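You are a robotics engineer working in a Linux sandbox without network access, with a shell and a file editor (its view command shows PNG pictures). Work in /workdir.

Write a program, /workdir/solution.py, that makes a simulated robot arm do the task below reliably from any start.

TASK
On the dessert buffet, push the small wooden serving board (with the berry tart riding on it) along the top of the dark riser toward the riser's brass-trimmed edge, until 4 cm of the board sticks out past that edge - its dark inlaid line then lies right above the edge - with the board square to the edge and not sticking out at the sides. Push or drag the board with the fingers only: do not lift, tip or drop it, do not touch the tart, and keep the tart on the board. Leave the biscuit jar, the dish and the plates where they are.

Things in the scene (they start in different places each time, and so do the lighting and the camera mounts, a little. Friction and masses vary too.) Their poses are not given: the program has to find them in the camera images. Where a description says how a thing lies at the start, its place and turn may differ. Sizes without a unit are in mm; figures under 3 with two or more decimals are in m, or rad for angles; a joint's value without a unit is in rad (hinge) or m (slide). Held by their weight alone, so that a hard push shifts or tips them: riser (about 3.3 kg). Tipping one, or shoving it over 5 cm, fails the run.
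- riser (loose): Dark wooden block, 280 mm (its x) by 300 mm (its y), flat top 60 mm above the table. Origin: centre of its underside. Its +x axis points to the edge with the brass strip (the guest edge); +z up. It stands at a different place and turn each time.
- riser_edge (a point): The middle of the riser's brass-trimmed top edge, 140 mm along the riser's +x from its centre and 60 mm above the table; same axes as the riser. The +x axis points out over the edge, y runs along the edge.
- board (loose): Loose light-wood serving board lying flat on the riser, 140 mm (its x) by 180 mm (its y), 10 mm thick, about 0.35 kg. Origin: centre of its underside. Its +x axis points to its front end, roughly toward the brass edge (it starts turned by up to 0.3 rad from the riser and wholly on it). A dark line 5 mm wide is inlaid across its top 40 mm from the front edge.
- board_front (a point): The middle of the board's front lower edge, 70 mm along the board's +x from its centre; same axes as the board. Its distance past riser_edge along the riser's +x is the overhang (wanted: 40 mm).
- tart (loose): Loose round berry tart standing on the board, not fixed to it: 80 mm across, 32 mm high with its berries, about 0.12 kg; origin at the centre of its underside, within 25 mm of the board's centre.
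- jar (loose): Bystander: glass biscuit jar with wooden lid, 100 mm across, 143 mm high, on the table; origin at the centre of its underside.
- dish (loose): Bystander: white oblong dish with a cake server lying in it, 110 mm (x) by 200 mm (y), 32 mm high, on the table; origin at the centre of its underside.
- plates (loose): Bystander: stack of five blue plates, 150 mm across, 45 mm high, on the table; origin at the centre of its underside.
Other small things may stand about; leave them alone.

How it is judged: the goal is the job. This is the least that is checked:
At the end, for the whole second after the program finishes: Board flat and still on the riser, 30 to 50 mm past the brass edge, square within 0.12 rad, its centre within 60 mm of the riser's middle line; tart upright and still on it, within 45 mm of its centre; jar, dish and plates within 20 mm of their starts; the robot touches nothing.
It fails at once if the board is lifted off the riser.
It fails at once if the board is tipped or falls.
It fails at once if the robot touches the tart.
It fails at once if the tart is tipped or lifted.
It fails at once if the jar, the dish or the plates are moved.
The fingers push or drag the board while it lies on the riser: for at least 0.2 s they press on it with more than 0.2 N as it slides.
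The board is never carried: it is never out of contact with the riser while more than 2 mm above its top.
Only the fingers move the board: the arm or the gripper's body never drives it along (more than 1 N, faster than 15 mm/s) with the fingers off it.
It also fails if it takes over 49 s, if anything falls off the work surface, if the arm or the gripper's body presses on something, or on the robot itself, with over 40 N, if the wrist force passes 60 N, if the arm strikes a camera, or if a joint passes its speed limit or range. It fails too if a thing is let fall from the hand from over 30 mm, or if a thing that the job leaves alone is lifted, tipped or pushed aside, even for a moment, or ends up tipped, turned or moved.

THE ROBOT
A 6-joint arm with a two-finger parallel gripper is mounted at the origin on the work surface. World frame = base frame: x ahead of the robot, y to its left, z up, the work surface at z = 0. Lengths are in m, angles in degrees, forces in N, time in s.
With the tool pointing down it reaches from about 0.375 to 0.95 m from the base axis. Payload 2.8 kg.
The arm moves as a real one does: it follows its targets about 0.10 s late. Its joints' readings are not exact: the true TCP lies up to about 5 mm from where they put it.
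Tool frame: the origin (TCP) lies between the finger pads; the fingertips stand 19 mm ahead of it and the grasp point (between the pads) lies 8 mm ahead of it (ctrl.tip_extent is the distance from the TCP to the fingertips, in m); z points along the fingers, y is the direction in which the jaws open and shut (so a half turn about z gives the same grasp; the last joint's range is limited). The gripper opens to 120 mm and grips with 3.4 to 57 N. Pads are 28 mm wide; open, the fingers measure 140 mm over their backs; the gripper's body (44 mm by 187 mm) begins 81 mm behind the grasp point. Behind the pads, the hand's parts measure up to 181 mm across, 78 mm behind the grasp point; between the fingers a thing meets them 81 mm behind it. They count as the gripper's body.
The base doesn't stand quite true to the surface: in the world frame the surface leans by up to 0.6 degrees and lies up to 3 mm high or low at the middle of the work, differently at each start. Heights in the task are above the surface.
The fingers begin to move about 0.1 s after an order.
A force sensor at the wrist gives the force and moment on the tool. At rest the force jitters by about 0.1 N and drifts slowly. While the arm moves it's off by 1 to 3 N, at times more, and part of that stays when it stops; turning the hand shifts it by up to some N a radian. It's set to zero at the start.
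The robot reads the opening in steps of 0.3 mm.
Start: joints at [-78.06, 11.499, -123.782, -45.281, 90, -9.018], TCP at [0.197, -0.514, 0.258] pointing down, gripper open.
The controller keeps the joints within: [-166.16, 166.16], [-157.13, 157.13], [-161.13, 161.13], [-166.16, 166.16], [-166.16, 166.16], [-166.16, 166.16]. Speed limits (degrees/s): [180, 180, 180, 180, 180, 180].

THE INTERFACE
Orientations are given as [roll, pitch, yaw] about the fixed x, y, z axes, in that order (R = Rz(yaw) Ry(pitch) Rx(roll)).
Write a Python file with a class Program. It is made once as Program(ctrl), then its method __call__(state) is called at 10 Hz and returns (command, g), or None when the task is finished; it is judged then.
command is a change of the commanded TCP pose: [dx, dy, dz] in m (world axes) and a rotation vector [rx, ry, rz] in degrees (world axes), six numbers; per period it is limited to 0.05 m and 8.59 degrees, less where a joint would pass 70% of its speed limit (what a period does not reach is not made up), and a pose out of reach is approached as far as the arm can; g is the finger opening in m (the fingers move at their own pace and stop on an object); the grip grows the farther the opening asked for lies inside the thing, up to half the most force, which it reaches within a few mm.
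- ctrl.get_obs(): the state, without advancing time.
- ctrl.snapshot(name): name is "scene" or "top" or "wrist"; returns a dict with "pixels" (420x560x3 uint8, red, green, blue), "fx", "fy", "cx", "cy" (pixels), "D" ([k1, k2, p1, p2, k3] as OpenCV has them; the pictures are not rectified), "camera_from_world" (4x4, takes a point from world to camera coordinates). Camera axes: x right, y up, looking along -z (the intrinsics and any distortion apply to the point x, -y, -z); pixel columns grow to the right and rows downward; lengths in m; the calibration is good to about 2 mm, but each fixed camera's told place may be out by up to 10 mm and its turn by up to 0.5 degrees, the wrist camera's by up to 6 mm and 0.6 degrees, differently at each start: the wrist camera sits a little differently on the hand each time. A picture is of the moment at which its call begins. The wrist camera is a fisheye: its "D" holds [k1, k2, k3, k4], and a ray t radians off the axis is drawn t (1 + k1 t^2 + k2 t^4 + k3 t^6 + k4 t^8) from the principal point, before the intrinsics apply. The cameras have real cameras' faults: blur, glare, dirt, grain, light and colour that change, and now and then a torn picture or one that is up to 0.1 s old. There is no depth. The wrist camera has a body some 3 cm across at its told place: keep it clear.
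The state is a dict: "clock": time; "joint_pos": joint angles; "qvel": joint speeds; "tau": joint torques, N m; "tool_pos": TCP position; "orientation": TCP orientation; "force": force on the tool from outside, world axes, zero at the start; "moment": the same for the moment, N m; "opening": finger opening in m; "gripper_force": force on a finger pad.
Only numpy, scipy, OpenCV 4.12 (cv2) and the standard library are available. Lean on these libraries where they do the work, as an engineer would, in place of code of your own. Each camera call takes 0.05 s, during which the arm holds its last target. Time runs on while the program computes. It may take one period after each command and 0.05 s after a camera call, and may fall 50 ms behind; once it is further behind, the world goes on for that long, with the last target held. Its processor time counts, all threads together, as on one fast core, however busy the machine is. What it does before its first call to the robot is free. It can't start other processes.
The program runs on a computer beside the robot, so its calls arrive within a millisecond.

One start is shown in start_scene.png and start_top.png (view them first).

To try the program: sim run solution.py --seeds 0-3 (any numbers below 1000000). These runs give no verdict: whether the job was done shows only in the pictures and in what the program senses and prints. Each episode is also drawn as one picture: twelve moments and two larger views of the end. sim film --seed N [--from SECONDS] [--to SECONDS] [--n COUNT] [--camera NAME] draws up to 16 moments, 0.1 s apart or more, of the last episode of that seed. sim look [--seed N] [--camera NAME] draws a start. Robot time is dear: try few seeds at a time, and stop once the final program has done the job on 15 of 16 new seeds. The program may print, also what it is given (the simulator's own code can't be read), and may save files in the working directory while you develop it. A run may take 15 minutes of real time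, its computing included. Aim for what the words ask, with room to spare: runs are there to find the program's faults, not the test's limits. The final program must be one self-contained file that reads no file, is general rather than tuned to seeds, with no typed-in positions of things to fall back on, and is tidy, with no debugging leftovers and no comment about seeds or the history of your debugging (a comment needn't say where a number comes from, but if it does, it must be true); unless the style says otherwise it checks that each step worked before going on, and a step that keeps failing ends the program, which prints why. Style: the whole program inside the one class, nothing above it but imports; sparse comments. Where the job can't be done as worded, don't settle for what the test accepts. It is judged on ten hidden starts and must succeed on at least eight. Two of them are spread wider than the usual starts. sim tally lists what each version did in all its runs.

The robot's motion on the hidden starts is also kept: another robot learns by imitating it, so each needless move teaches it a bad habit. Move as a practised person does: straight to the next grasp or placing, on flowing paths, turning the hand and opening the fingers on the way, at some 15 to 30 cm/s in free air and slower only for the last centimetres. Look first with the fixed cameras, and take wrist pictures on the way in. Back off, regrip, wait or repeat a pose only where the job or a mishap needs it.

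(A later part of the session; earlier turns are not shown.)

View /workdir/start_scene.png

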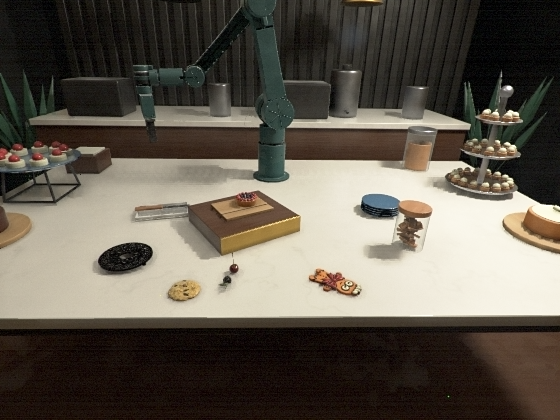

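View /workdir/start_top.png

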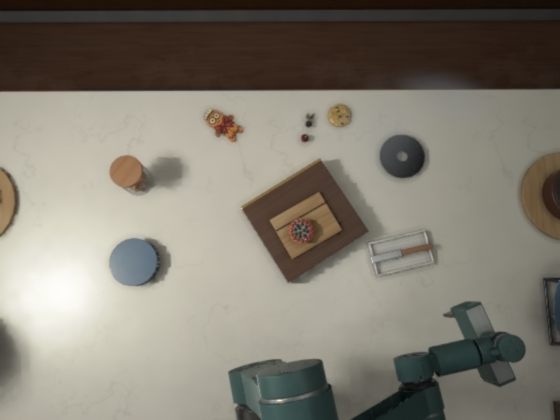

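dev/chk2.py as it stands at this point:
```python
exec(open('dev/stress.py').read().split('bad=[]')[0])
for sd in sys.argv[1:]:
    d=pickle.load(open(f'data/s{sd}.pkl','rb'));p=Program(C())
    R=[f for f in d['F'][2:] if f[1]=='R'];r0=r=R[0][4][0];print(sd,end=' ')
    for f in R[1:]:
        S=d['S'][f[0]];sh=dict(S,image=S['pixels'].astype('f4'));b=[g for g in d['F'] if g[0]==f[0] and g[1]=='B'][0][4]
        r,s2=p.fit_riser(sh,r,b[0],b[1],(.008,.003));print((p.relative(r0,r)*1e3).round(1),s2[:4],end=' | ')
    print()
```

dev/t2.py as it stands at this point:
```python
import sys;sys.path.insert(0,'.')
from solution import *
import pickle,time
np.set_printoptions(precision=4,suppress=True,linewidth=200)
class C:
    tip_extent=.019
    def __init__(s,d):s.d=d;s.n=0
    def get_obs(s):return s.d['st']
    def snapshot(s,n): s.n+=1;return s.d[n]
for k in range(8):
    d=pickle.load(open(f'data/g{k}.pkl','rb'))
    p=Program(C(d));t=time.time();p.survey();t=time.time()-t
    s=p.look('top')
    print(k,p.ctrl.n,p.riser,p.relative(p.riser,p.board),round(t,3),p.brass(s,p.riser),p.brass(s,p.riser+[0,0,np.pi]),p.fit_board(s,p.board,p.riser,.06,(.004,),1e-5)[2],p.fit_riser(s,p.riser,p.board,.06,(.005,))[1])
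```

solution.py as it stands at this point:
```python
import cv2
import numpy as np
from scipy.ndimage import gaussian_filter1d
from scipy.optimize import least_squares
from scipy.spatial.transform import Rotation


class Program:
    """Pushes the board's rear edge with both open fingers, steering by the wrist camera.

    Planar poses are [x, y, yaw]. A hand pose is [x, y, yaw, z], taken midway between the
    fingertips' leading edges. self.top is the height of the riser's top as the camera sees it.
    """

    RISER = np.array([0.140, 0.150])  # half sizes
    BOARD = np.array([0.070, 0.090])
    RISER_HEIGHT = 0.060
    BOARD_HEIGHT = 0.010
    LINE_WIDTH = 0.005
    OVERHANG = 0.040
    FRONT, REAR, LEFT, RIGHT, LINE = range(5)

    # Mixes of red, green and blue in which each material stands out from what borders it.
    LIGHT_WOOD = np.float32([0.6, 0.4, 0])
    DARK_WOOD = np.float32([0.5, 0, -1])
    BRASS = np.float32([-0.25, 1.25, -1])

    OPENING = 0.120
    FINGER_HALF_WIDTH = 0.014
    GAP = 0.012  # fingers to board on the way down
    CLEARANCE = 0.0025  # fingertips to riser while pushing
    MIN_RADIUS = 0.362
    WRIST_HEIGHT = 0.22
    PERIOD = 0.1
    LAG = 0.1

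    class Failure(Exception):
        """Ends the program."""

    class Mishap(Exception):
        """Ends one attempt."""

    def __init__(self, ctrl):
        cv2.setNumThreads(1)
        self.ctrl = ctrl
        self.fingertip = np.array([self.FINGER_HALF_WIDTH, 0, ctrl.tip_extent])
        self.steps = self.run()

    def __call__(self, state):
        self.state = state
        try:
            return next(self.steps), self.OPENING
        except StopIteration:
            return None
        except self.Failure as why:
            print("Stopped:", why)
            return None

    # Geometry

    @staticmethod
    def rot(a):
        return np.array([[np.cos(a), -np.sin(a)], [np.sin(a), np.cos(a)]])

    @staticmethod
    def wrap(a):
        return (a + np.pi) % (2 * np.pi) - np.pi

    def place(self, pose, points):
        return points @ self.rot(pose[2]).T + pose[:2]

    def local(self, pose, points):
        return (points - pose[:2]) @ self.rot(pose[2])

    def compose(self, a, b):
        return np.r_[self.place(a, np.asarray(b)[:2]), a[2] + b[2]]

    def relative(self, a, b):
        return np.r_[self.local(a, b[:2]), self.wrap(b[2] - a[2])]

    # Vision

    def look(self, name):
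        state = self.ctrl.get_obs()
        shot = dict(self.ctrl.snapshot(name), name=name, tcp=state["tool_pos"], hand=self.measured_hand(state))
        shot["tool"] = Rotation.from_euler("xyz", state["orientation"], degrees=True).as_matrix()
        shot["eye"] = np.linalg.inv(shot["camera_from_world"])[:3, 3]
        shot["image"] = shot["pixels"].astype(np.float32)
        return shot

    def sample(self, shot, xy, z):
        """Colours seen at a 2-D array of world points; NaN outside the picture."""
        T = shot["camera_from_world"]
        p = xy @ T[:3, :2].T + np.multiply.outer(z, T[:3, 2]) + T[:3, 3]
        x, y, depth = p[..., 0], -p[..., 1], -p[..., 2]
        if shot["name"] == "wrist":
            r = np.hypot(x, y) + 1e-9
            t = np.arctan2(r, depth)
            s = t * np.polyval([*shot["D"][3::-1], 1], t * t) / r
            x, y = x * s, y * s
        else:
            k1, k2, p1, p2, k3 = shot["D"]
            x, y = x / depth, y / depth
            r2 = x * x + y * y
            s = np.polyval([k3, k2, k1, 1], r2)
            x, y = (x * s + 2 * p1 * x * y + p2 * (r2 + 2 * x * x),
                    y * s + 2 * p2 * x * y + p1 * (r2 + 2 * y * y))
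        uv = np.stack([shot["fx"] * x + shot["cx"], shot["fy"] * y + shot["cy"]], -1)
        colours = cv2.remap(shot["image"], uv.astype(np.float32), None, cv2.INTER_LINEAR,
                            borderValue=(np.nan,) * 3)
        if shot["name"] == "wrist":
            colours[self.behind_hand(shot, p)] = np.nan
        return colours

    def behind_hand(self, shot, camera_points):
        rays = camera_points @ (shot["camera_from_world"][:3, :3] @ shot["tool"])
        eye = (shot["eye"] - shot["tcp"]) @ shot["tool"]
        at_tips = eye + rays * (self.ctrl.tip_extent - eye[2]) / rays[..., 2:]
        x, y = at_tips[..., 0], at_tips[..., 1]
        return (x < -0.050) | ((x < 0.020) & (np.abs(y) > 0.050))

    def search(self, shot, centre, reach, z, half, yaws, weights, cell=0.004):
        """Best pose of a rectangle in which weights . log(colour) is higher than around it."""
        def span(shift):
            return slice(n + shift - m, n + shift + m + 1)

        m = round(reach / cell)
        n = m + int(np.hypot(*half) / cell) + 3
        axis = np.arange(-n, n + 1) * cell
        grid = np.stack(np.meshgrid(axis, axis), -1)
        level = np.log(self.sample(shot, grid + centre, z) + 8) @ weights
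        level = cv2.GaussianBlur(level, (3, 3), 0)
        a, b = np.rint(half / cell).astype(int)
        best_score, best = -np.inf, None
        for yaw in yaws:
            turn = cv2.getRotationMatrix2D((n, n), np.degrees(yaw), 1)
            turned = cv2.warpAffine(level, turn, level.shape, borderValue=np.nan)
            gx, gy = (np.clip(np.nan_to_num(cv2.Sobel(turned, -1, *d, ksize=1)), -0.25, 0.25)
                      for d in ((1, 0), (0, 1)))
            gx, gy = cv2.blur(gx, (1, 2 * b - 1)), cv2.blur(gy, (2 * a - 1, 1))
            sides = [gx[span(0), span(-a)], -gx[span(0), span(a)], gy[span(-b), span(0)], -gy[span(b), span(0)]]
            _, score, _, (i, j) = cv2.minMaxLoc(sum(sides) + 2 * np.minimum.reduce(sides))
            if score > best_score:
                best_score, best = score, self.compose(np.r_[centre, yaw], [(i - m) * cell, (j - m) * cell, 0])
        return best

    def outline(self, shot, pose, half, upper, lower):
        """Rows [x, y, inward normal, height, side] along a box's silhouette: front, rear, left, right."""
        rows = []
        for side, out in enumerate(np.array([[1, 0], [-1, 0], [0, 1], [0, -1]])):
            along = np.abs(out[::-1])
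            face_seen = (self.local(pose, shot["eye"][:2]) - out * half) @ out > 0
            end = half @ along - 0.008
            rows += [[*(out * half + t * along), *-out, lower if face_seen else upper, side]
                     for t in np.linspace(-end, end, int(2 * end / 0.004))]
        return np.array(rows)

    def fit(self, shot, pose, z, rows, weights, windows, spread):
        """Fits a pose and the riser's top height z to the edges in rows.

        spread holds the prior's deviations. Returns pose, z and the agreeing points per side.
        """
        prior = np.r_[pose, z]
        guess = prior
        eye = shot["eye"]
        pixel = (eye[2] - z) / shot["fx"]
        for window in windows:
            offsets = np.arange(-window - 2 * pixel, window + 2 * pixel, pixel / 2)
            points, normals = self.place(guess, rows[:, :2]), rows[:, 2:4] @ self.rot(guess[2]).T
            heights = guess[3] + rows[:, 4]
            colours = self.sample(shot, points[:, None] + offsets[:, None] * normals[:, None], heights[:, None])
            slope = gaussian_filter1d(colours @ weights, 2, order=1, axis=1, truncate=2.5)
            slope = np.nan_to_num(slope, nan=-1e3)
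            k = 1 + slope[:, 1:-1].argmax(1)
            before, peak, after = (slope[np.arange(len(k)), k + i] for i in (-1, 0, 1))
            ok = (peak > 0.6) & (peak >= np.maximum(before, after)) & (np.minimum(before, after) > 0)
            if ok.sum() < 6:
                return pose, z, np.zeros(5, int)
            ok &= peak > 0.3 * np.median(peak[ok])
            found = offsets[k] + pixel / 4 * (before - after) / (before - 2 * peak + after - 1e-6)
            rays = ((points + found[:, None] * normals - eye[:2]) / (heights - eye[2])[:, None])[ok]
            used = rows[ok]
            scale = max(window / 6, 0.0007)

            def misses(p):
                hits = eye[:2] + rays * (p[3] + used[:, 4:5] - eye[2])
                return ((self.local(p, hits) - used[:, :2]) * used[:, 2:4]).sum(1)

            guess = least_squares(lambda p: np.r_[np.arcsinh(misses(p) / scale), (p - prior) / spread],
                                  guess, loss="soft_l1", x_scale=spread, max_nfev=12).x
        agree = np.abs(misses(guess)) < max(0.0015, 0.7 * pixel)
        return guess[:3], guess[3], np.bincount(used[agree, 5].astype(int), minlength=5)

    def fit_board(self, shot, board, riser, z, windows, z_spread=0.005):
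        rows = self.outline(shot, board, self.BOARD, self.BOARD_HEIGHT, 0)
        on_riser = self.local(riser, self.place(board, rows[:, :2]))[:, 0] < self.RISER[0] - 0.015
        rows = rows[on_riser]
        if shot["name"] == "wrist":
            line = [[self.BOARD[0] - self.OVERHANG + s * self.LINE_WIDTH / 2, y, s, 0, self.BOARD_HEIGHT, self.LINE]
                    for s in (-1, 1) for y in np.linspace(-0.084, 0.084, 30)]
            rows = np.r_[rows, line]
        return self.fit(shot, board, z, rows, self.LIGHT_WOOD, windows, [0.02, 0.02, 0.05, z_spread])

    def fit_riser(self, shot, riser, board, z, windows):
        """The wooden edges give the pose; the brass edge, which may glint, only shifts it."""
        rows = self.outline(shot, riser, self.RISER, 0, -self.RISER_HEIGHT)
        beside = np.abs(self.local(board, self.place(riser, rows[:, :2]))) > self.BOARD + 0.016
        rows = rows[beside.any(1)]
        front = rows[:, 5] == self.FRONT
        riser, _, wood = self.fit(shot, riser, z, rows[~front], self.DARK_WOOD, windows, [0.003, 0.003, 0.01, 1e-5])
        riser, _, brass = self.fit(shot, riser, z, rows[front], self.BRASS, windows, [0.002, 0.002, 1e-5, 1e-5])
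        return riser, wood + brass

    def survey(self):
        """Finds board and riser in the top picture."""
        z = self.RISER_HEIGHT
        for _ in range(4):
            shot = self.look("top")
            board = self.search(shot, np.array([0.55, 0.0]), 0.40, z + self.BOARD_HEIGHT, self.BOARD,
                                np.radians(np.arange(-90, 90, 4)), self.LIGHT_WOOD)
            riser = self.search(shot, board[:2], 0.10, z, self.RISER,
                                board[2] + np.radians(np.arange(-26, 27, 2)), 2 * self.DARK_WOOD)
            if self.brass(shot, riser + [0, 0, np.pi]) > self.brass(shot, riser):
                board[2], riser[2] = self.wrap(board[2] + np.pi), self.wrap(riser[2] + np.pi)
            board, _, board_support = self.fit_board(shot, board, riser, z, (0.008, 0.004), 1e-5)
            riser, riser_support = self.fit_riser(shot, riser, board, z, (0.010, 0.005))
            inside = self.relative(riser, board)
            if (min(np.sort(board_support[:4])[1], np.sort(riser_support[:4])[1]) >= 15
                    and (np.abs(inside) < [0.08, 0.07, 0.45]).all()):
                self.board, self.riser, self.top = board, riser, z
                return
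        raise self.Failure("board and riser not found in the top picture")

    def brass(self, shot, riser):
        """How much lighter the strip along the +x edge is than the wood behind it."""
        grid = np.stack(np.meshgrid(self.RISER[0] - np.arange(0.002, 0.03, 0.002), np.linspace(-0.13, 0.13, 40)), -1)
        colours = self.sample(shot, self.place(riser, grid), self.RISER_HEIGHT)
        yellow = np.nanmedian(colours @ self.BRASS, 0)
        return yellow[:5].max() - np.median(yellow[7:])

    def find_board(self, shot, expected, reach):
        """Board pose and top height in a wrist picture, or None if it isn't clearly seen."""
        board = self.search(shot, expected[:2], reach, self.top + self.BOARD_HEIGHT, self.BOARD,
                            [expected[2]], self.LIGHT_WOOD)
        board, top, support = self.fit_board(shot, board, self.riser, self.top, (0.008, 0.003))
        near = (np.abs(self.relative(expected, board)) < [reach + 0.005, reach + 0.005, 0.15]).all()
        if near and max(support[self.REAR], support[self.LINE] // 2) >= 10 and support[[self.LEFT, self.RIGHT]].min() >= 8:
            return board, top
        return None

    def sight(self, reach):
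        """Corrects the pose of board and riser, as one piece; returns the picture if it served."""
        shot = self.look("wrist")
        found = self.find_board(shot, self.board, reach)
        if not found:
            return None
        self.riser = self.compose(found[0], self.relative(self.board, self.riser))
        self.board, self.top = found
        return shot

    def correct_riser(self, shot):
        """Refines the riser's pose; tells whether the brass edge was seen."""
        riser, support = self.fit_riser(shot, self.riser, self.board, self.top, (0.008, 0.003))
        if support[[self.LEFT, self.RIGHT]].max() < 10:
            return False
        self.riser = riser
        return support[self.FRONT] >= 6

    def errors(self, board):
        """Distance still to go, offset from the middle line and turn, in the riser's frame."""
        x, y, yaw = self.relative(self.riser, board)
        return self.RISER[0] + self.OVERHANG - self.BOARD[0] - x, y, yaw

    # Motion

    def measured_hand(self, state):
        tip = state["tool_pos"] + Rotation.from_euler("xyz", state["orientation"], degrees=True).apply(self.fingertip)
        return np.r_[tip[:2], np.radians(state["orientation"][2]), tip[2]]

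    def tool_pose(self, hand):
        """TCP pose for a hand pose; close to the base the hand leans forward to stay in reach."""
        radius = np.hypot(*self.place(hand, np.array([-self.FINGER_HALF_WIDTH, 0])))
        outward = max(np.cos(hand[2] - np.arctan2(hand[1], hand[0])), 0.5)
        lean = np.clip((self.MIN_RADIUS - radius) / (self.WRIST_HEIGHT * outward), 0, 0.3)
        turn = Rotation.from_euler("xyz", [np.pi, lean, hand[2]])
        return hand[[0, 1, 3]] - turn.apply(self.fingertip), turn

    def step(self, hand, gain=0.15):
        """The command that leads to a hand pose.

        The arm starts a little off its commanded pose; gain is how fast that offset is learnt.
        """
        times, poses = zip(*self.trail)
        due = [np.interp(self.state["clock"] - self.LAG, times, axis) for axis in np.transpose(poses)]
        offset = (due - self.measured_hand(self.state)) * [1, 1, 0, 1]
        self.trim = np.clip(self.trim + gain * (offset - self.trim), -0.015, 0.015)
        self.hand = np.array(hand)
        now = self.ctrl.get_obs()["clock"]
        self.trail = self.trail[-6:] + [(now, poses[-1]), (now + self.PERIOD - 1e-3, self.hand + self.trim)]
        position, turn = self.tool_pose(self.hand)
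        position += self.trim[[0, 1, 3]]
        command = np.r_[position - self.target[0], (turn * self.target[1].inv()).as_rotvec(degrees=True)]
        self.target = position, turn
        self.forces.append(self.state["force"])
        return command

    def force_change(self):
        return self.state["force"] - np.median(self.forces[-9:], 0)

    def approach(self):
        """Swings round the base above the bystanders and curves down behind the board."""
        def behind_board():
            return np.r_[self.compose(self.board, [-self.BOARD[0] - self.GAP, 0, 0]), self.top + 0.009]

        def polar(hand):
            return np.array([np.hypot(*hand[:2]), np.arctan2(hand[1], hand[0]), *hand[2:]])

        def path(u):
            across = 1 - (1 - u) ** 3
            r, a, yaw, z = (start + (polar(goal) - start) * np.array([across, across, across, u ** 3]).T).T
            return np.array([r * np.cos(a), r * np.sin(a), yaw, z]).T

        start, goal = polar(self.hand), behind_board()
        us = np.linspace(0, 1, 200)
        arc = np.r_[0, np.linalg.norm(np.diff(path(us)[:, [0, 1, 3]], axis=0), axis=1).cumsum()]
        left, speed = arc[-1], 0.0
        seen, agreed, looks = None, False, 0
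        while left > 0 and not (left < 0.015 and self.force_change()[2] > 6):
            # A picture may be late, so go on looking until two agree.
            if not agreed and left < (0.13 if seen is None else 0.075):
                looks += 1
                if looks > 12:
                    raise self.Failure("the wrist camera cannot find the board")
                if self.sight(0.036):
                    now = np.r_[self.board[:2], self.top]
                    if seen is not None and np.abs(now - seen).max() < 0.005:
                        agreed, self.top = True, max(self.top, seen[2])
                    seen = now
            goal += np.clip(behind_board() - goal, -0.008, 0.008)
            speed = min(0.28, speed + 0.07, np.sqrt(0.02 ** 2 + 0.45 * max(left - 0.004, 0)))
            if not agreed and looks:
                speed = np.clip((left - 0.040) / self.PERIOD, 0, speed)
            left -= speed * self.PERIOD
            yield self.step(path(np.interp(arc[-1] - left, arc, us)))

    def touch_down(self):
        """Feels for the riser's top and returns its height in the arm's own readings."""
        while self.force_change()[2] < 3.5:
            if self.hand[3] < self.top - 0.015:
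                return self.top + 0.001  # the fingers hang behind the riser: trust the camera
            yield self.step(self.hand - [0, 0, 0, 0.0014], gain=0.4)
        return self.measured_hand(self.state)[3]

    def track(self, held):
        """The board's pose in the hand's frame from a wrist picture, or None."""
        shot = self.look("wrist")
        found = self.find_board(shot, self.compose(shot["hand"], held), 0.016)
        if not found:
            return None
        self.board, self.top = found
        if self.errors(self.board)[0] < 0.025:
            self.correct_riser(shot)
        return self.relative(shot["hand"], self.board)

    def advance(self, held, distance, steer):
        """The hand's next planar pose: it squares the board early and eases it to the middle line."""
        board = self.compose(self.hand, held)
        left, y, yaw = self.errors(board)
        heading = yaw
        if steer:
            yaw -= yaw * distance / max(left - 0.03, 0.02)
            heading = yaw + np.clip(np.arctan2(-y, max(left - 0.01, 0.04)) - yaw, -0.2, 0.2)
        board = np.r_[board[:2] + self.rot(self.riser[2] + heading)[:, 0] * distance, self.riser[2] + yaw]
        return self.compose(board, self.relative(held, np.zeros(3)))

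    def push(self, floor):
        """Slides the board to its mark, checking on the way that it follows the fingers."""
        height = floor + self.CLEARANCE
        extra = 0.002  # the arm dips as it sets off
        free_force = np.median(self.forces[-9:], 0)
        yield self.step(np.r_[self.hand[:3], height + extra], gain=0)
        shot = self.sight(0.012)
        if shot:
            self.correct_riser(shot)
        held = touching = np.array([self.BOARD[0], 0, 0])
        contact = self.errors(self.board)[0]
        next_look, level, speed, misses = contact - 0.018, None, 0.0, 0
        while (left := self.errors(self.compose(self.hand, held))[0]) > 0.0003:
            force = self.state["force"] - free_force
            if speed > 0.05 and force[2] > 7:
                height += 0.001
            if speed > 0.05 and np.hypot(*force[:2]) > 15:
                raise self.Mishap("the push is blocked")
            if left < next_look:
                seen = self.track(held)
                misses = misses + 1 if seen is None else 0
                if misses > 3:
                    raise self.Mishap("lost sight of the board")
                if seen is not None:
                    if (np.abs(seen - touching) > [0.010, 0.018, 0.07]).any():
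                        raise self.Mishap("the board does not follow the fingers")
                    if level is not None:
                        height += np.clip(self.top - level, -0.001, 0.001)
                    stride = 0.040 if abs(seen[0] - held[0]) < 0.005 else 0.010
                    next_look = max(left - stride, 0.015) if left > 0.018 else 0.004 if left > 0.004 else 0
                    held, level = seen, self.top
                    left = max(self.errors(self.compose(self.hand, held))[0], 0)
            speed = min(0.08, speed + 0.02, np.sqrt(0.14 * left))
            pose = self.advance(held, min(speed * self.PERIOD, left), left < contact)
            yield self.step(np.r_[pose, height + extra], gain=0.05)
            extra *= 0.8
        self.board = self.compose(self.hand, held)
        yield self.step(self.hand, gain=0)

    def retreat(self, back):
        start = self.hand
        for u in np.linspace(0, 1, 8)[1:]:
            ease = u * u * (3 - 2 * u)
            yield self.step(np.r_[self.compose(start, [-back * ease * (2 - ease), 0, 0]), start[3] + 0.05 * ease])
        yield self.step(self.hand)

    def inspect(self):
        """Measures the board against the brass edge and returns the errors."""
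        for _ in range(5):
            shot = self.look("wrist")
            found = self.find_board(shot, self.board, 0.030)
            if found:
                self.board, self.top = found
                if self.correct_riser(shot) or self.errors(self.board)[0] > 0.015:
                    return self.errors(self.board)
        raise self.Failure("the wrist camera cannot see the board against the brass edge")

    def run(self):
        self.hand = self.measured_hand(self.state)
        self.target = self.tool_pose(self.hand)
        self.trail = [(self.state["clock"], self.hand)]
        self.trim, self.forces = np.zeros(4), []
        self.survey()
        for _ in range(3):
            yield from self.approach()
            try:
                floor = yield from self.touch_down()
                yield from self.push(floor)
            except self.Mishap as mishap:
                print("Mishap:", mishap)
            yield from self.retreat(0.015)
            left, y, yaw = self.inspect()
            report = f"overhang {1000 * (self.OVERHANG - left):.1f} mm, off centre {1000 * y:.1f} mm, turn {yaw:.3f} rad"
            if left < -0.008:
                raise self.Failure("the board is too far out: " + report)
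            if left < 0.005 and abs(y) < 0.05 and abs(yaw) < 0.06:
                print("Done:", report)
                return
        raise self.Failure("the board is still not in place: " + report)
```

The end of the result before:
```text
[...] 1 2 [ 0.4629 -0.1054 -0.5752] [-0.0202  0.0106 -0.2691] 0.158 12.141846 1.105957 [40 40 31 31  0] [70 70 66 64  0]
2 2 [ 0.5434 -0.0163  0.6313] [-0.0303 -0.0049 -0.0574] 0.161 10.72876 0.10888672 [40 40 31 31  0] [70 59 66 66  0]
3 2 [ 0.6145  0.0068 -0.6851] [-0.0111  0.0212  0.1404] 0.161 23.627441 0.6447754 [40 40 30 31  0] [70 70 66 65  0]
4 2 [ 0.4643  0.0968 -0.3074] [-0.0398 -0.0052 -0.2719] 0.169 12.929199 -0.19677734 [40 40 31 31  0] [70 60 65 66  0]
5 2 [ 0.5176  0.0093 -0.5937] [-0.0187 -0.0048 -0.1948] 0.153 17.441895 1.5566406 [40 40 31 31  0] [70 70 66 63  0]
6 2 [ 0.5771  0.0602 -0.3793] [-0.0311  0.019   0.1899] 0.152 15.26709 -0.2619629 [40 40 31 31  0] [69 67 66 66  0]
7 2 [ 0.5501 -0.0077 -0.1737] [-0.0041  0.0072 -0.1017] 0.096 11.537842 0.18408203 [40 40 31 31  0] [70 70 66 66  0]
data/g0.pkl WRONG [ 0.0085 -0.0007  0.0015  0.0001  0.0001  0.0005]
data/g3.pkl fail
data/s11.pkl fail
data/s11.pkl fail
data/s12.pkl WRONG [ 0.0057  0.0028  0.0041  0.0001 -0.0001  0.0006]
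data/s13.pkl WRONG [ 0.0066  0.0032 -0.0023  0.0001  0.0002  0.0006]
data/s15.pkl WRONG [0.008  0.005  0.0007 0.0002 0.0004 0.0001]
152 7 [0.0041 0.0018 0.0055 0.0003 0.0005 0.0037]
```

```bash
cd /workdir; python3 - <<'E'
s=open('solution.py').read()
def between(a,b,new):
    global s
    i=s.index(a);j=s.index(b,i);s=s[:i]+new+s[j:]
between('    def fit_riser(','    def survey(','''    def fit_riser(self, shot, riser, board, z, windows):
        rows = self.outline(shot, riser, self.RISER, 0, -self.RISER_HEIGHT)
        beside = np.abs(self.local(board, self.place(riser, rows[:, :2]))) > self.BOARD + 0.016
        rows = rows[beside.any(1)]
        brass = (rows[:, 5] == self.FRONT) & (shot["name"] == "wrist")
        riser, _, support = self.fit(shot, riser, z, rows[~brass], self.DARK_WOOD, windows, [0.004, 0.004, 0.015, 1e-5])
        if brass.any():  # seen from close by the strip glints, so it may shift the riser but not turn it
            riser, _, more = self.fit(shot, riser, z, rows[brass], self.BRASS, windows, [0.002, 0.002, 1e-5, 1e-5])
            support += more
        return riser, support

''')
open('solution.py','w').write(s)
E
python3 dev/chk2.py 3 11 12 13 15; python3 dev/stress.py; cat solution.py
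```

```text
3 [ 1.3  2.1 -3.1] [14  0  0 26] | [ 1.3  2.3 -2.2] [14  0  0 23] | [0.4 1.5 3.8] [19  0 28 30] | 
11 [ 2.8  0.7 -5.1] [10  0  0 26] | [ 2.7  0.8 -6.4] [10  0  0 22] | [ 1.  -0.5  2.7] [19  0 28 29] | 
12 [-0.1  2.1 -1.6] [ 0  0  0 27] | [ 1.2  2.4 -3.2] [ 8  0  0 25] | [0.9 1.7 5.5] [18  0 30 31] | 
13 [0.8 0.4 2.2] [ 0 49 43 35] | [ 0.3  0.2 -1.9] [ 0 40 15  7] | [ 2.9  1.9 -0.6] [13  0  0 26] | [ 3.   2.2 -4.1] [15  0  0 23] | [ 3.   1.5 -2.1] [18  0 29 30] | 
15 [-1.6  0.9  0. ] [ 8  0  0 26] | [-1.7  0.9  1.5] [ 8  0  0 24] | [-0.6  1.3 -5.5] [18  0 19 30] | 
152 0 [0.0012 0.0008 0.0066 0.0004 0.0007 0.0046]
import cv2
import numpy as np
from scipy.ndimage import gaussian_filter1d
from scipy.optimize import least_squares
from scipy.spatial.transform import Rotation


class Program:
    """Pushes the board's rear edge with both open fingers, steering by the wrist camera.

    Planar poses are [x, y, yaw]. A hand pose is [x, y, yaw, z], taken midway between the
    fingertips' leading edges. self.top is the height of the riser's top as the camera sees it.
    """

    RISER = np.array([0.140, 0.150])  # half sizes
    BOARD = np.array([0.070, 0.090])
    RISER_HEIGHT = 0.060
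    BOARD_HEIGHT = 0.010
    LINE_WIDTH = 0.005
    OVERHANG = 0.040
    FRONT, REAR, LEFT, RIGHT, LINE = range(5)

    # Mixes of red, green and blue in which each material stands out from what borders it.
    LIGHT_WOOD = np.float32([0.6, 0.4, 0])
    DARK_WOOD = np.float32([0.5, 0, -1])
    BRASS = np.float32([-0.25, 1.25, -1])

    OPENING = 0.120
    FINGER_HALF_WIDTH = 0.014
    GAP = 0.012  # fingers to board on the way down
    CLEARANCE = 0.0025  # fingertips to riser while pushing
    MIN_RADIUS = 0.362
    WRIST_HEIGHT = 0.22
    PERIOD = 0.1
    LAG = 0.1

    class Failure(Exception):
        """Ends the program."""

    class Mishap(Exception):
        """Ends one attempt."""

    def __init__(self, ctrl):
        cv2.setNumThreads(1)
        self.ctrl = ctrl
        self.fingertip = np.array([self.FINGER_HALF_WIDTH, 0, ctrl.tip_extent])
        self.steps = self.run()

    def __call__(self, state):
        self.state = state
        try:
            return next(self.steps), self.OPENING
        except StopIteration:
            return None
        except self.Failure as why:
            print("Stopped:", why)
            return None

    # Geometry

    @staticmethod
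    def rot(a):
        return np.array([[np.cos(a), -np.sin(a)], [np.sin(a), np.cos(a)]])

    @staticmethod
    def wrap(a):
        return (a + np.pi) % (2 * np.pi) - np.pi

    def place(self, pose, points):
        return points @ self.rot(pose[2]).T + pose[:2]

    def local(self, pose, points):
        return (points - pose[:2]) @ self.rot(pose[2])

    def compose(self, a, b):
        return np.r_[self.place(a, np.asarray(b)[:2]), a[2] + b[2]]

    def relative(self, a, b):
        return np.r_[self.local(a, b[:2]), self.wrap(b[2] - a[2])]

    # Vision

    def look(self, name):
        state = self.ctrl.get_obs()
        shot = dict(self.ctrl.snapshot(name), name=name, tcp=state["tool_pos"], hand=self.measured_hand(state))
        shot["tool"] = Rotation.from_euler("xyz", state["orientation"], degrees=True).as_matrix()
        shot["eye"] = np.linalg.inv(shot["camera_from_world"])[:3, 3]
        shot["image"] = shot["pixels"].astype(np.float32)
        return shot

    def sample(self, shot, xy, z):
        """Colours seen at a 2-D array of world points; NaN outside the picture."""
        T = shot["camera_from_world"]
        p = xy @ T[:3, :2].T + np.multiply.outer(z, T[:3, 2]) + T[:3, 3]
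        x, y, depth = p[..., 0], -p[..., 1], -p[..., 2]
        if shot["name"] == "wrist":
            r = np.hypot(x, y) + 1e-9
            t = np.arctan2(r, depth)
            s = t * np.polyval([*shot["D"][3::-1], 1], t * t) / r
            x, y = x * s, y * s
        else:
            k1, k2, p1, p2, k3 = shot["D"]
            x, y = x / depth, y / depth
            r2 = x * x + y * y
            s = np.polyval([k3, k2, k1, 1], r2)
            x, y = (x * s + 2 * p1 * x * y + p2 * (r2 + 2 * x * x),
                    y * s + 2 * p2 * x * y + p1 * (r2 + 2 * y * y))
        uv = np.stack([shot["fx"] * x + shot["cx"], shot["fy"] * y + shot["cy"]], -1)
        colours = cv2.remap(shot["image"], uv.astype(np.float32), None, cv2.INTER_LINEAR,
                            borderValue=(np.nan,) * 3)
        if shot["name"] == "wrist":
            colours[self.behind_hand(shot, p)] = np.nan
        return colours

    def behind_hand(self, shot, camera_points):
        rays = camera_points @ (shot["camera_from_world"][:3, :3] @ shot["tool"])
        eye = (shot["eye"] - shot["tcp"]) @ shot["tool"]
        at_tips = eye + rays * (self.ctrl.tip_extent - eye[2]) / rays[..., 2:]
        x, y = at_tips[..., 0], at_tips[..., 1]
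        return (x < -0.050) | ((x < 0.020) & (np.abs(y) > 0.050))

    def search(self, shot, centre, reach, z, half, yaws, weights, cell=0.004):
        """Best pose of a rectangle in which weights . log(colour) is higher than around it."""
        def span(shift):
            return slice(n + shift - m, n + shift + m + 1)

        m = round(reach / cell)
        n = m + int(np.hypot(*half) / cell) + 3
        axis = np.arange(-n, n + 1) * cell
        grid = np.stack(np.meshgrid(axis, axis), -1)
        level = np.log(self.sample(shot, grid + centre, z) + 8) @ weights
        level = cv2.GaussianBlur(level, (3, 3), 0)
        a, b = np.rint(half / cell).astype(int)
        best_score, best = -np.inf, None
        for yaw in yaws:
            turn = cv2.getRotationMatrix2D((n, n), np.degrees(yaw), 1)
            turned = cv2.warpAffine(level, turn, level.shape, borderValue=np.nan)
            gx, gy = (np.clip(np.nan_to_num(cv2.Sobel(turned, -1, *d, ksize=1)), -0.25, 0.25)
                      for d in ((1, 0), (0, 1)))
            gx, gy = cv2.blur(gx, (1, 2 * b - 1)), cv2.blur(gy, (2 * a - 1, 1))
            sides = [gx[span(0), span(-a)], -gx[span(0), span(a)], gy[span(-b), span(0)], -gy[span(b), span(0)]]
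            _, score, _, (i, j) = cv2.minMaxLoc(sum(sides) + 2 * np.minimum.reduce(sides))
            if score > best_score:
                best_score, best = score, self.compose(np.r_[centre, yaw], [(i - m) * cell, (j - m) * cell, 0])
        return best

    def outline(self, shot, pose, half, upper, lower):
        """Rows [x, y, inward normal, height, side] along a box's silhouette: front, rear, left, right."""
        rows = []
        for side, out in enumerate(np.array([[1, 0], [-1, 0], [0, 1], [0, -1]])):
            along = np.abs(out[::-1])
            face_seen = (self.local(pose, shot["eye"][:2]) - out * half) @ out > 0
            end = half @ along - 0.008
            rows += [[*(out * half + t * along), *-out, lower if face_seen else upper, side]
                     for t in np.linspace(-end, end, int(2 * end / 0.004))]
        return np.array(rows)

    def fit(self, shot, pose, z, rows, weights, windows, spread):
        """Fits a pose and the riser's top height z to the edges in rows.

        spread holds the prior's deviations. Returns pose, z and the agreeing points per side.
        """
        prior = np.r_[pose, z]
        guess = prior
        eye = shot["eye"]
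        pixel = (eye[2] - z) / shot["fx"]
        for window in windows:
            offsets = np.arange(-window - 2 * pixel, window + 2 * pixel, pixel / 2)
            points, normals = self.place(guess, rows[:, :2]), rows[:, 2:4] @ self.rot(guess[2]).T
            heights = guess[3] + rows[:, 4]
            colours = self.sample(shot, points[:, None] + offsets[:, None] * normals[:, None], heights[:, None])
            slope = gaussian_filter1d(colours @ weights, 2, order=1, axis=1, truncate=2.5)
            slope = np.nan_to_num(slope, nan=-1e3)
            k = 1 + slope[:, 1:-1].argmax(1)
            before, peak, after = (slope[np.arange(len(k)), k + i] for i in (-1, 0, 1))
            ok = (peak > 0.6) & (peak >= np.maximum(before, after)) & (np.minimum(before, after) > 0)
            if ok.sum() < 6:
                return pose, z, np.zeros(5, int)
            ok &= peak > 0.3 * np.median(peak[ok])
            found = offsets[k] + pixel / 4 * (before - after) / (before - 2 * peak + after - 1e-6)
            rays = ((points + found[:, None] * normals - eye[:2]) / (heights - eye[2])[:, None])[ok]
            used = rows[ok]
            scale = max(window / 6, 0.0007)

            def misses(p):
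                hits = eye[:2] + rays * (p[3] + used[:, 4:5] - eye[2])
                return ((self.local(p, hits) - used[:, :2]) * used[:, 2:4]).sum(1)

            guess = least_squares(lambda p: np.r_[np.arcsinh(misses(p) / scale), (p - prior) / spread],
                                  guess, loss="soft_l1", x_scale=spread, max_nfev=12).x
        agree = np.abs(misses(guess)) < max(0.0015, 0.7 * pixel)
        return guess[:3], guess[3], np.bincount(used[agree, 5].astype(int), minlength=5)

    def fit_board(self, shot, board, riser, z, windows, z_spread=0.005):
        rows = self.outline(shot, board, self.BOARD, self.BOARD_HEIGHT, 0)
        on_riser = self.local(riser, self.place(board, rows[:, :2]))[:, 0] < self.RISER[0] - 0.015
        rows = rows[on_riser]
        if shot["name"] == "wrist":
            line = [[self.BOARD[0] - self.OVERHANG + s * self.LINE_WIDTH / 2, y, s, 0, self.BOARD_HEIGHT, self.LINE]
                    for s in (-1, 1) for y in np.linspace(-0.084, 0.084, 30)]
            rows = np.r_[rows, line]
        return self.fit(shot, board, z, rows, self.LIGHT_WOOD, windows, [0.02, 0.02, 0.05, z_spread])

    def fit_riser(self, shot, riser, board, z, windows):
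        rows = self.outline(shot, riser, self.RISER, 0, -self.RISER_HEIGHT)
        beside = np.abs(self.local(board, self.place(riser, rows[:, :2]))) > self.BOARD + 0.016
        rows = rows[beside.any(1)]
        brass = (rows[:, 5] == self.FRONT) & (shot["name"] == "wrist")
        riser, _, support = self.fit(shot, riser, z, rows[~brass], self.DARK_WOOD, windows, [0.004, 0.004, 0.015, 1e-5])
        if brass.any():  # seen from close by the strip glints, so it may shift the riser but not turn it
            riser, _, more = self.fit(shot, riser, z, rows[brass], self.BRASS, windows, [0.002, 0.002, 1e-5, 1e-5])
            support += more
        return riser, support

    def survey(self):
        """Finds board and riser in the top picture."""
        z = self.RISER_HEIGHT
        for _ in range(4):
            shot = self.look("top")
            board = self.search(shot, np.array([0.55, 0.0]), 0.40, z + self.BOARD_HEIGHT, self.BOARD,
                                np.radians(np.arange(-90, 90, 4)), self.LIGHT_WOOD)
            riser = self.search(shot, board[:2], 0.10, z, self.RISER,
                                board[2] + np.radians(np.arange(-26, 27, 2)), 2 * self.DARK_WOOD)
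            if self.brass(shot, riser + [0, 0, np.pi]) > self.brass(shot, riser):
                board[2], riser[2] = self.wrap(board[2] + np.pi), self.wrap(riser[2] + np.pi)
            board, _, board_support = self.fit_board(shot, board, riser, z, (0.008, 0.004), 1e-5)
            riser, riser_support = self.fit_riser(shot, riser, board, z, (0.010, 0.005))
            inside = self.relative(riser, board)
            if (min(np.sort(board_support[:4])[1], np.sort(riser_support[:4])[1]) >= 15
                    and (np.abs(inside) < [0.08, 0.07, 0.45]).all()):
                self.board, self.riser, self.top = board, riser, z
                return
        raise self.Failure("board and riser not found in the top picture")

    def brass(self, shot, riser):
        """How much lighter the strip along the +x edge is than the wood behind it."""
        grid = np.stack(np.meshgrid(self.RISER[0] - np.arange(0.002, 0.03, 0.002), np.linspace(-0.13, 0.13, 40)), -1)
        colours = self.sample(shot, self.place(riser, grid), self.RISER_HEIGHT)
        yellow = np.nanmedian(colours @ self.BRASS, 0)
        return yellow[:5].max() - np.median(yellow[7:])

    def find_board(self, shot, expected, reach):
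        """Board pose and top height in a wrist picture, or None if it isn't clearly seen."""
        board = self.search(shot, expected[:2], reach, self.top + self.BOARD_HEIGHT, self.BOARD,
                            [expected[2]], self.LIGHT_WOOD)
        board, top, support = self.fit_board(shot, board, self.riser, self.top, (0.008, 0.003))
        near = (np.abs(self.relative(expected, board)) < [reach + 0.005, reach + 0.005, 0.15]).all()
        if near and max(support[self.REAR], support[self.LINE] // 2) >= 10 and support[[self.LEFT, self.RIGHT]].min() >= 8:
            return board, top
        return None

    def sight(self, reach):
        """Corrects the pose of board and riser, as one piece; returns the picture if it served."""
        shot = self.look("wrist")
        found = self.find_board(shot, self.board, reach)
        if not found:
            return None
        self.riser = self.compose(found[0], self.relative(self.board, self.riser))
        self.board, self.top = found
        return shot

    def correct_riser(self, shot):
        """Refines the riser's pose; tells whether the brass edge was seen."""
        riser, support = self.fit_riser(shot, self.riser, self.board, self.top, (0.008, 0.003))
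        if support[[self.LEFT, self.RIGHT]].max() < 10:
            return False
        self.riser = riser
        return support[self.FRONT] >= 6

    def errors(self, board):
        """Distance still to go, offset from the middle line and turn, in the riser's frame."""
        x, y, yaw = self.relative(self.riser, board)
        return self.RISER[0] + self.OVERHANG - self.BOARD[0] - x, y, yaw

    # Motion

    def measured_hand(self, state):
        tip = state["tool_pos"] + Rotation.from_euler("xyz", state["orientation"], degrees=True).apply(self.fingertip)
        return np.r_[tip[:2], np.radians(state["orientation"][2]), tip[2]]

    def tool_pose(self, hand):
        """TCP pose for a hand pose; close to the base the hand leans forward to stay in reach."""
        radius = np.hypot(*self.place(hand, np.array([-self.FINGER_HALF_WIDTH, 0])))
        outward = max(np.cos(hand[2] - np.arctan2(hand[1], hand[0])), 0.5)
        lean = np.clip((self.MIN_RADIUS - radius) / (self.WRIST_HEIGHT * outward), 0, 0.3)
        turn = Rotation.from_euler("xyz", [np.pi, lean, hand[2]])
        return hand[[0, 1, 3]] - turn.apply(self.fingertip), turn

    def step(self, hand, gain=0.15):
        """The command that leads to a hand pose.

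        The arm starts a little off its commanded pose; gain is how fast that offset is learnt.
        """
        times, poses = zip(*self.trail)
        due = [np.interp(self.state["clock"] - self.LAG, times, axis) for axis in np.transpose(poses)]
        offset = (due - self.measured_hand(self.state)) * [1, 1, 0, 1]
        self.trim = np.clip(self.trim + gain * (offset - self.trim), -0.015, 0.015)
        self.hand = np.array(hand)
        now = self.ctrl.get_obs()["clock"]
        self.trail = self.trail[-6:] + [(now, poses[-1]), (now + self.PERIOD - 1e-3, self.hand + self.trim)]
        position, turn = self.tool_pose(self.hand)
        position += self.trim[[0, 1, 3]]
        command = np.r_[position - self.target[0], (turn * self.target[1].inv()).as_rotvec(degrees=True)]
        self.target = position, turn
        self.forces.append(self.state["force"])
        return command

    def force_change(self):
        return self.state["force"] - np.median(self.forces[-9:], 0)

    def approach(self):
        """Swings round the base above the bystanders and curves down behind the board."""
        def behind_board():
            return np.r_[self.compose(self.board, [-self.BOARD[0] - self.GAP, 0, 0]), self.top + 0.009]

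        def polar(hand):
            return np.array([np.hypot(*hand[:2]), np.arctan2(hand[1], hand[0]), *hand[2:]])

        def path(u):
            across = 1 - (1 - u) ** 3
            r, a, yaw, z = (start + (polar(goal) - start) * np.array([across, across, across, u ** 3]).T).T
            return np.array([r * np.cos(a), r * np.sin(a), yaw, z]).T

        start, goal = polar(self.hand), behind_board()
        us = np.linspace(0, 1, 200)
        arc = np.r_[0, np.linalg.norm(np.diff(path(us)[:, [0, 1, 3]], axis=0), axis=1).cumsum()]
        left, speed = arc[-1], 0.0
        seen, agreed, looks = None, False, 0
        while left > 0 and not (left < 0.015 and self.force_change()[2] > 6):
            # A picture may be late, so go on looking until two agree.
            if not agreed and left < (0.13 if seen is None else 0.075):
                looks += 1
                if looks > 12:
                    raise self.Failure("the wrist camera cannot find the board")
                if self.sight(0.036):
                    now = np.r_[self.board[:2], self.top]
                    if seen is not None and np.abs(now - seen).max() < 0.005:
                        agreed, self.top = True, max(self.top, seen[2])
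                    seen = now
            goal += np.clip(behind_board() - goal, -0.008, 0.008)
            speed = min(0.28, speed + 0.07, np.sqrt(0.02 ** 2 + 0.45 * max(left - 0.004, 0)))
            if not agreed and looks:
                speed = np.clip((left - 0.040) / self.PERIOD, 0, speed)
            left -= speed * self.PERIOD
            yield self.step(path(np.interp(arc[-1] - left, arc, us)))

    def touch_down(self):
        """Feels for the riser's top and returns its height in the arm's own readings."""
        while self.force_change()[2] < 3.5:
            if self.hand[3] < self.top - 0.015:
                return self.top + 0.001  # the fingers hang behind the riser: trust the camera
            yield self.step(self.hand - [0, 0, 0, 0.0014], gain=0.4)
        return self.measured_hand(self.state)[3]

    def track(self, held):
        """The board's pose in the hand's frame from a wrist picture, or None."""
        shot = self.look("wrist")
        found = self.find_board(shot, self.compose(shot["hand"], held), 0.016)
        if not found:
            return None
        self.board, self.top = found
        if self.errors(self.board)[0] < 0.025:
            self.correct_riser(shot)
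        return self.relative(shot["hand"], self.board)

    def advance(self, held, distance, steer):
        """The hand's next planar pose: it squares the board early and eases it to the middle line."""
        board = self.compose(self.hand, held)
        left, y, yaw = self.errors(board)
        heading = yaw
        if steer:
            yaw -= yaw * distance / max(left - 0.03, 0.02)
            heading = yaw + np.clip(np.arctan2(-y, max(left - 0.01, 0.04)) - yaw, -0.2, 0.2)
        board = np.r_[board[:2] + self.rot(self.riser[2] + heading)[:, 0] * distance, self.riser[2] + yaw]
        return self.compose(board, self.relative(held, np.zeros(3)))

    def push(self, floor):
        """Slides the board to its mark, checking on the way that it follows the fingers."""
        height = floor + self.CLEARANCE
        extra = 0.002  # the arm dips as it sets off
        free_force = np.median(self.forces[-9:], 0)
        yield self.step(np.r_[self.hand[:3], height + extra], gain=0)
        shot = self.sight(0.012)
        if shot:
            self.correct_riser(shot)
        held = touching = np.array([self.BOARD[0], 0, 0])
        contact = self.errors(self.board)[0]
        next_look, level, speed, misses = contact - 0.018, None, 0.0, 0
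        while (left := self.errors(self.compose(self.hand, held))[0]) > 0.0003:
            force = self.state["force"] - free_force
            if speed > 0.05 and force[2] > 7:
                height += 0.001
            if speed > 0.05 and np.hypot(*force[:2]) > 15:
                raise self.Mishap("the push is blocked")
            if left < next_look:
                seen = self.track(held)
                misses = misses + 1 if seen is None else 0
                if misses > 3:
                    raise self.Mishap("lost sight of the board")
                if seen is not None:
                    if (np.abs(seen - touching) > [0.010, 0.018, 0.07]).any():
                        raise self.Mishap("the board does not follow the fingers")
                    if level is not None:
                        height += np.clip(self.top - level, -0.001, 0.001)
                    stride = 0.040 if abs(seen[0] - held[0]) < 0.005 else 0.010
                    next_look = max(left - stride, 0.015) if left > 0.018 else 0.004 if left > 0.004 else 0
                    held, level = seen, self.top
                    left = max(self.errors(self.compose(self.hand, held))[0], 0)
            speed = min(0.08, speed + 0.02, np.sqrt(0.14 * left))
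            pose = self.advance(held, min(speed * self.PERIOD, left), left < contact)
            yield self.step(np.r_[pose, height + extra], gain=0.05)
            extra *= 0.8
        self.board = self.compose(self.hand, held)
        yield self.step(self.hand, gain=0)

    def retreat(self, back):
        start = self.hand
        for u in np.linspace(0, 1, 8)[1:]:
            ease = u * u * (3 - 2 * u)
            yield self.step(np.r_[self.compose(start, [-back * ease * (2 - ease), 0, 0]), start[3] + 0.05 * ease])
        yield self.step(self.hand)

    def inspect(self):
        """Measures the board against the brass edge and returns the errors."""
        for _ in range(5):
            shot = self.look("wrist")
            found = self.find_board(shot, self.board, 0.030)
            if found:
                self.board, self.top = found
                if self.correct_riser(shot) or self.errors(self.board)[0] > 0.015:
                    return self.errors(self.board)
        raise self.Failure("the wrist camera cannot see the board against the brass edge")

    def run(self):
        self.hand = self.measured_hand(self.state)
        self.target = self.tool_pose(self.hand)
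        self.trail = [(self.state["clock"], self.hand)]
        self.trim, self.forces = np.zeros(4), []
        self.survey()
        for _ in range(3):
            yield from self.approach()
            try:
                floor = yield from self.touch_down()
                yield from self.push(floor)
            except self.Mishap as mishap:
                print("Mishap:", mishap)
            yield from self.retreat(0.015)
            left, y, yaw = self.inspect()
            report = f"overhang {1000 * (self.OVERHANG - left):.1f} mm, off centre {1000 * y:.1f} mm, turn {yaw:.3f} rad"
            if left < -0.008:
                raise self.Failure("the board is too far out: " + report)
            if left < 0.005 and abs(y) < 0.05 and abs(yaw) < 0.06:
                print("Done:", report)
                return
        raise self.Failure("the board is still not in place: " + report)
```

```bash
cd /workdir; python3 - <<'E'
s=open('solution.py').read()
def rep(a,b):
    global s
    assert s.count(a)==1,a
    s=s.replace(a,b)
def between(a,b,new):
    global s
    i=s.index(a);j=s.index(b,i);s=s[:i]+new+s[j:]
between('        x, y, depth = p[..., 0]','    def behind_hand','''        points = (p * [1, -1, -1]).reshape(-1, 1, 3)
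        K = np.array([[shot["fx"], 0, shot["cx"]], [0, shot["fy"], shot["cy"]], [0, 0, 1]])
        if shot["name"] == "wrist":
            uv = cv2.fisheye.distortPoints(points[..., :2] / points[..., 2:], K, shot["D"])
            uv[self.behind_hand(shot, p).ravel()] = -10
        else:
            uv, _ = cv2.projectPoints(points, np.zeros(3), np.zeros(3), K, shot["D"])
        return cv2.remap(shot["image"], uv.reshape(xy.shape).astype(np.float32), None, cv2.INTER_LINEAR,
                         borderValue=(np.nan,) * 3)

''')
rep('NaN outside the picture.','NaN outside the picture or behind the hand.')
rep('''np.array([0.55, 0.0]), 0.40, z''','''self.WORK_CENTRE, self.WORK_REACH, z''')
rep('''    OPENING = 0.120
''','''    WORK_CENTRE = np.array([0.55, 0.0])  # the square searched for the board
    WORK_REACH = 0.40

    OPENING = 0.120
''')
s=s.replace('self.brass(','self.brassiness(').replace('def brass(','def brassiness(').replace('How much lighter','How much yellower')
rep('''        grid = np.stack(np.meshgrid(self.RISER[0] - np.arange(0.002, 0.03, 0.002), np.linspace(-0.13, 0.13, 40)), -1)
''','''        inward = np.arange(0.002, 0.03, 0.002)
        grid = np.stack(np.meshgrid(self.RISER[0] - inward, np.linspace(-0.13, 0.13, 40)), -1)
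''')
rep('''        if near and max(support[self.REAR], support[self.LINE] // 2) >= 10 and support[[self.LEFT, self.RIGHT]].min() >= 8:
            return board, top
        return None
''','''        across = max(support[self.REAR], support[self.LINE] // 2)
        sides = min(support[self.LEFT], support[self.RIGHT])
        return (board, top) if near and across >= 10 and sides >= 8 else None
''')
rep('''self.DARK_WOOD, windows, [0.004''','''self.DARK_WOOD, windows,
                                     [0.004''')
rep('''                    stride = 0.040 if abs(seen[0] - held[0]) < 0.005 else 0.010
                    next_look = max(left - stride, 0.015) if left > 0.018 else 0.004 if left > 0.004 else 0
''','''                    stride = 0.040 if abs(seen[0] - held[0]) < 0.005 else 0.010
                    closing = max(mark for mark in (0.015, 0.004, 0) if mark < left)
                    next_look = max(left - stride, closing)
''')
rep('def retreat(self, back):','def retreat(self):'); rep('self.retreat(0.015)','self.retreat()')
rep('''            yield self.step(np.r_[self.compose(start, [-back * ease * (2 - ease), 0, 0]), start[3] + 0.05 * ease])
''','''            back, up = 0.015 * ease * (2 - ease), 0.05 * ease ** 1.4
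            yield self.step(np.r_[self.compose(start, [-back, 0, 0]), start[3] + up])
''')
rep('''            report = f"overhang {1000 * (self.OVERHANG - left):.1f} mm, off centre {1000 * y:.1f} mm, turn {yaw:.3f} rad"
''','''            report = (f"overhang {1000 * (self.OVERHANG - left):.1f} mm, "
                      f"off centre {1000 * y:.1f} mm, turn {yaw:.3f} rad")
''')
rep('''        held = touching = np.array([self.BOARD[0], 0, 0])
''','''        held = touching = np.array([self.BOARD[0], 0, 0])  # the board in the hand's frame
''')
open('solution.py','w').write(s)
E
awk 'length>120' solution.py; python3 dev/t2.py | cut -c1-70; python3 dev/chk2.py 3 12 15
python3 - <<'E'
exec(open('/workdir/dev/stress.py').read().split('bad=[]')[0])
import time
d=pickle.load(open('data/s12.pkl','rb'));p=Program(C())
for S in d['S'][1:]:
    sh=dict(S,image=S['pixels'].astype('f4'));p.riser,p.top,p.board=S['riser'],float(S['top']),S['board']
    b=[f for f in d['F'] if d['S'][f[0]] is S][0][4][0]
    t=time.process_time();f=p.find_board(sh,b,.036);p.correct_riser(sh);print(round(time.process_time()-t,3),f)
E
```

```text
3 [ 1.3  2.1 -3.1] [14  0  0 26] | [ 1.3  2.3 -2.2] [14  0  0 23] | [0.4 1.5 3.8] [19  0 28 30] | 
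12 [-0.1  2.1 -1.6] [ 0  0  0 27] | [ 1.2  2.4 -3.2] [ 8  0  0 25] | [0.9 1.7 5.5] [18  0 30 31] | 
15 [-1.6  0.9  0. ] [ 8  0  0 26] | [-1.7  0.9  1.5] [ 8  0  0 24] | [-0.6  1.3 -5.5] [18  0 19 30] | 
0.031 None
0.022 (array([ 0.4511,  0.1457, -0.6872]), np.float64(0.06821827708475997))
0.019 (array([ 0.4503,  0.1438, -0.6847]), np.float64(0.0648340818265144))
0.021 (array([ 0.4501,  0.1432, -0.6853]), np.float64(0.06565273806971401))
0.019 (array([ 0.4651,  0.1335, -0.6649]), np.float64(0.06586151849363595))
0.019 (array([ 0.5021,  0.1171, -0.5714]), np.float64(0.06626937768258949))
0.017 (array([ 0.547 ,  0.1021, -0.4767]), np.float64(0.06653658876319252))
0.017 (array([ 0.5579,  0.0984, -0.4682]), np.float64(0.06665013007516546))
0.02 (array([ 0.5658,  0.0958, -0.465 ]), np.float64(0.06664497842681458))
0.023 (array([ 0.5735,  0.0936, -0.4553]), np.float64(0.06663812778814668))
Traceback (most recent call last):
  File "/workdir/dev/t2.py", line 14, in <module>
    print(k,p.ctrl.n,p.riser,p.relative(p.riser,p.board),round(t,3),p.brass(s,p.riser),p.brass(s,p.riser+[0,0,np.pi]),p.fit_board(s,p.board,p.riser,.06,(.004,),1e-5)[2],p.fit_riser(s,p.riser,p.board,.06,(.005,))[1])
                                                                    ^^^^^^^
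AttributeError: 'Program' object has no attribute 'brass'
```

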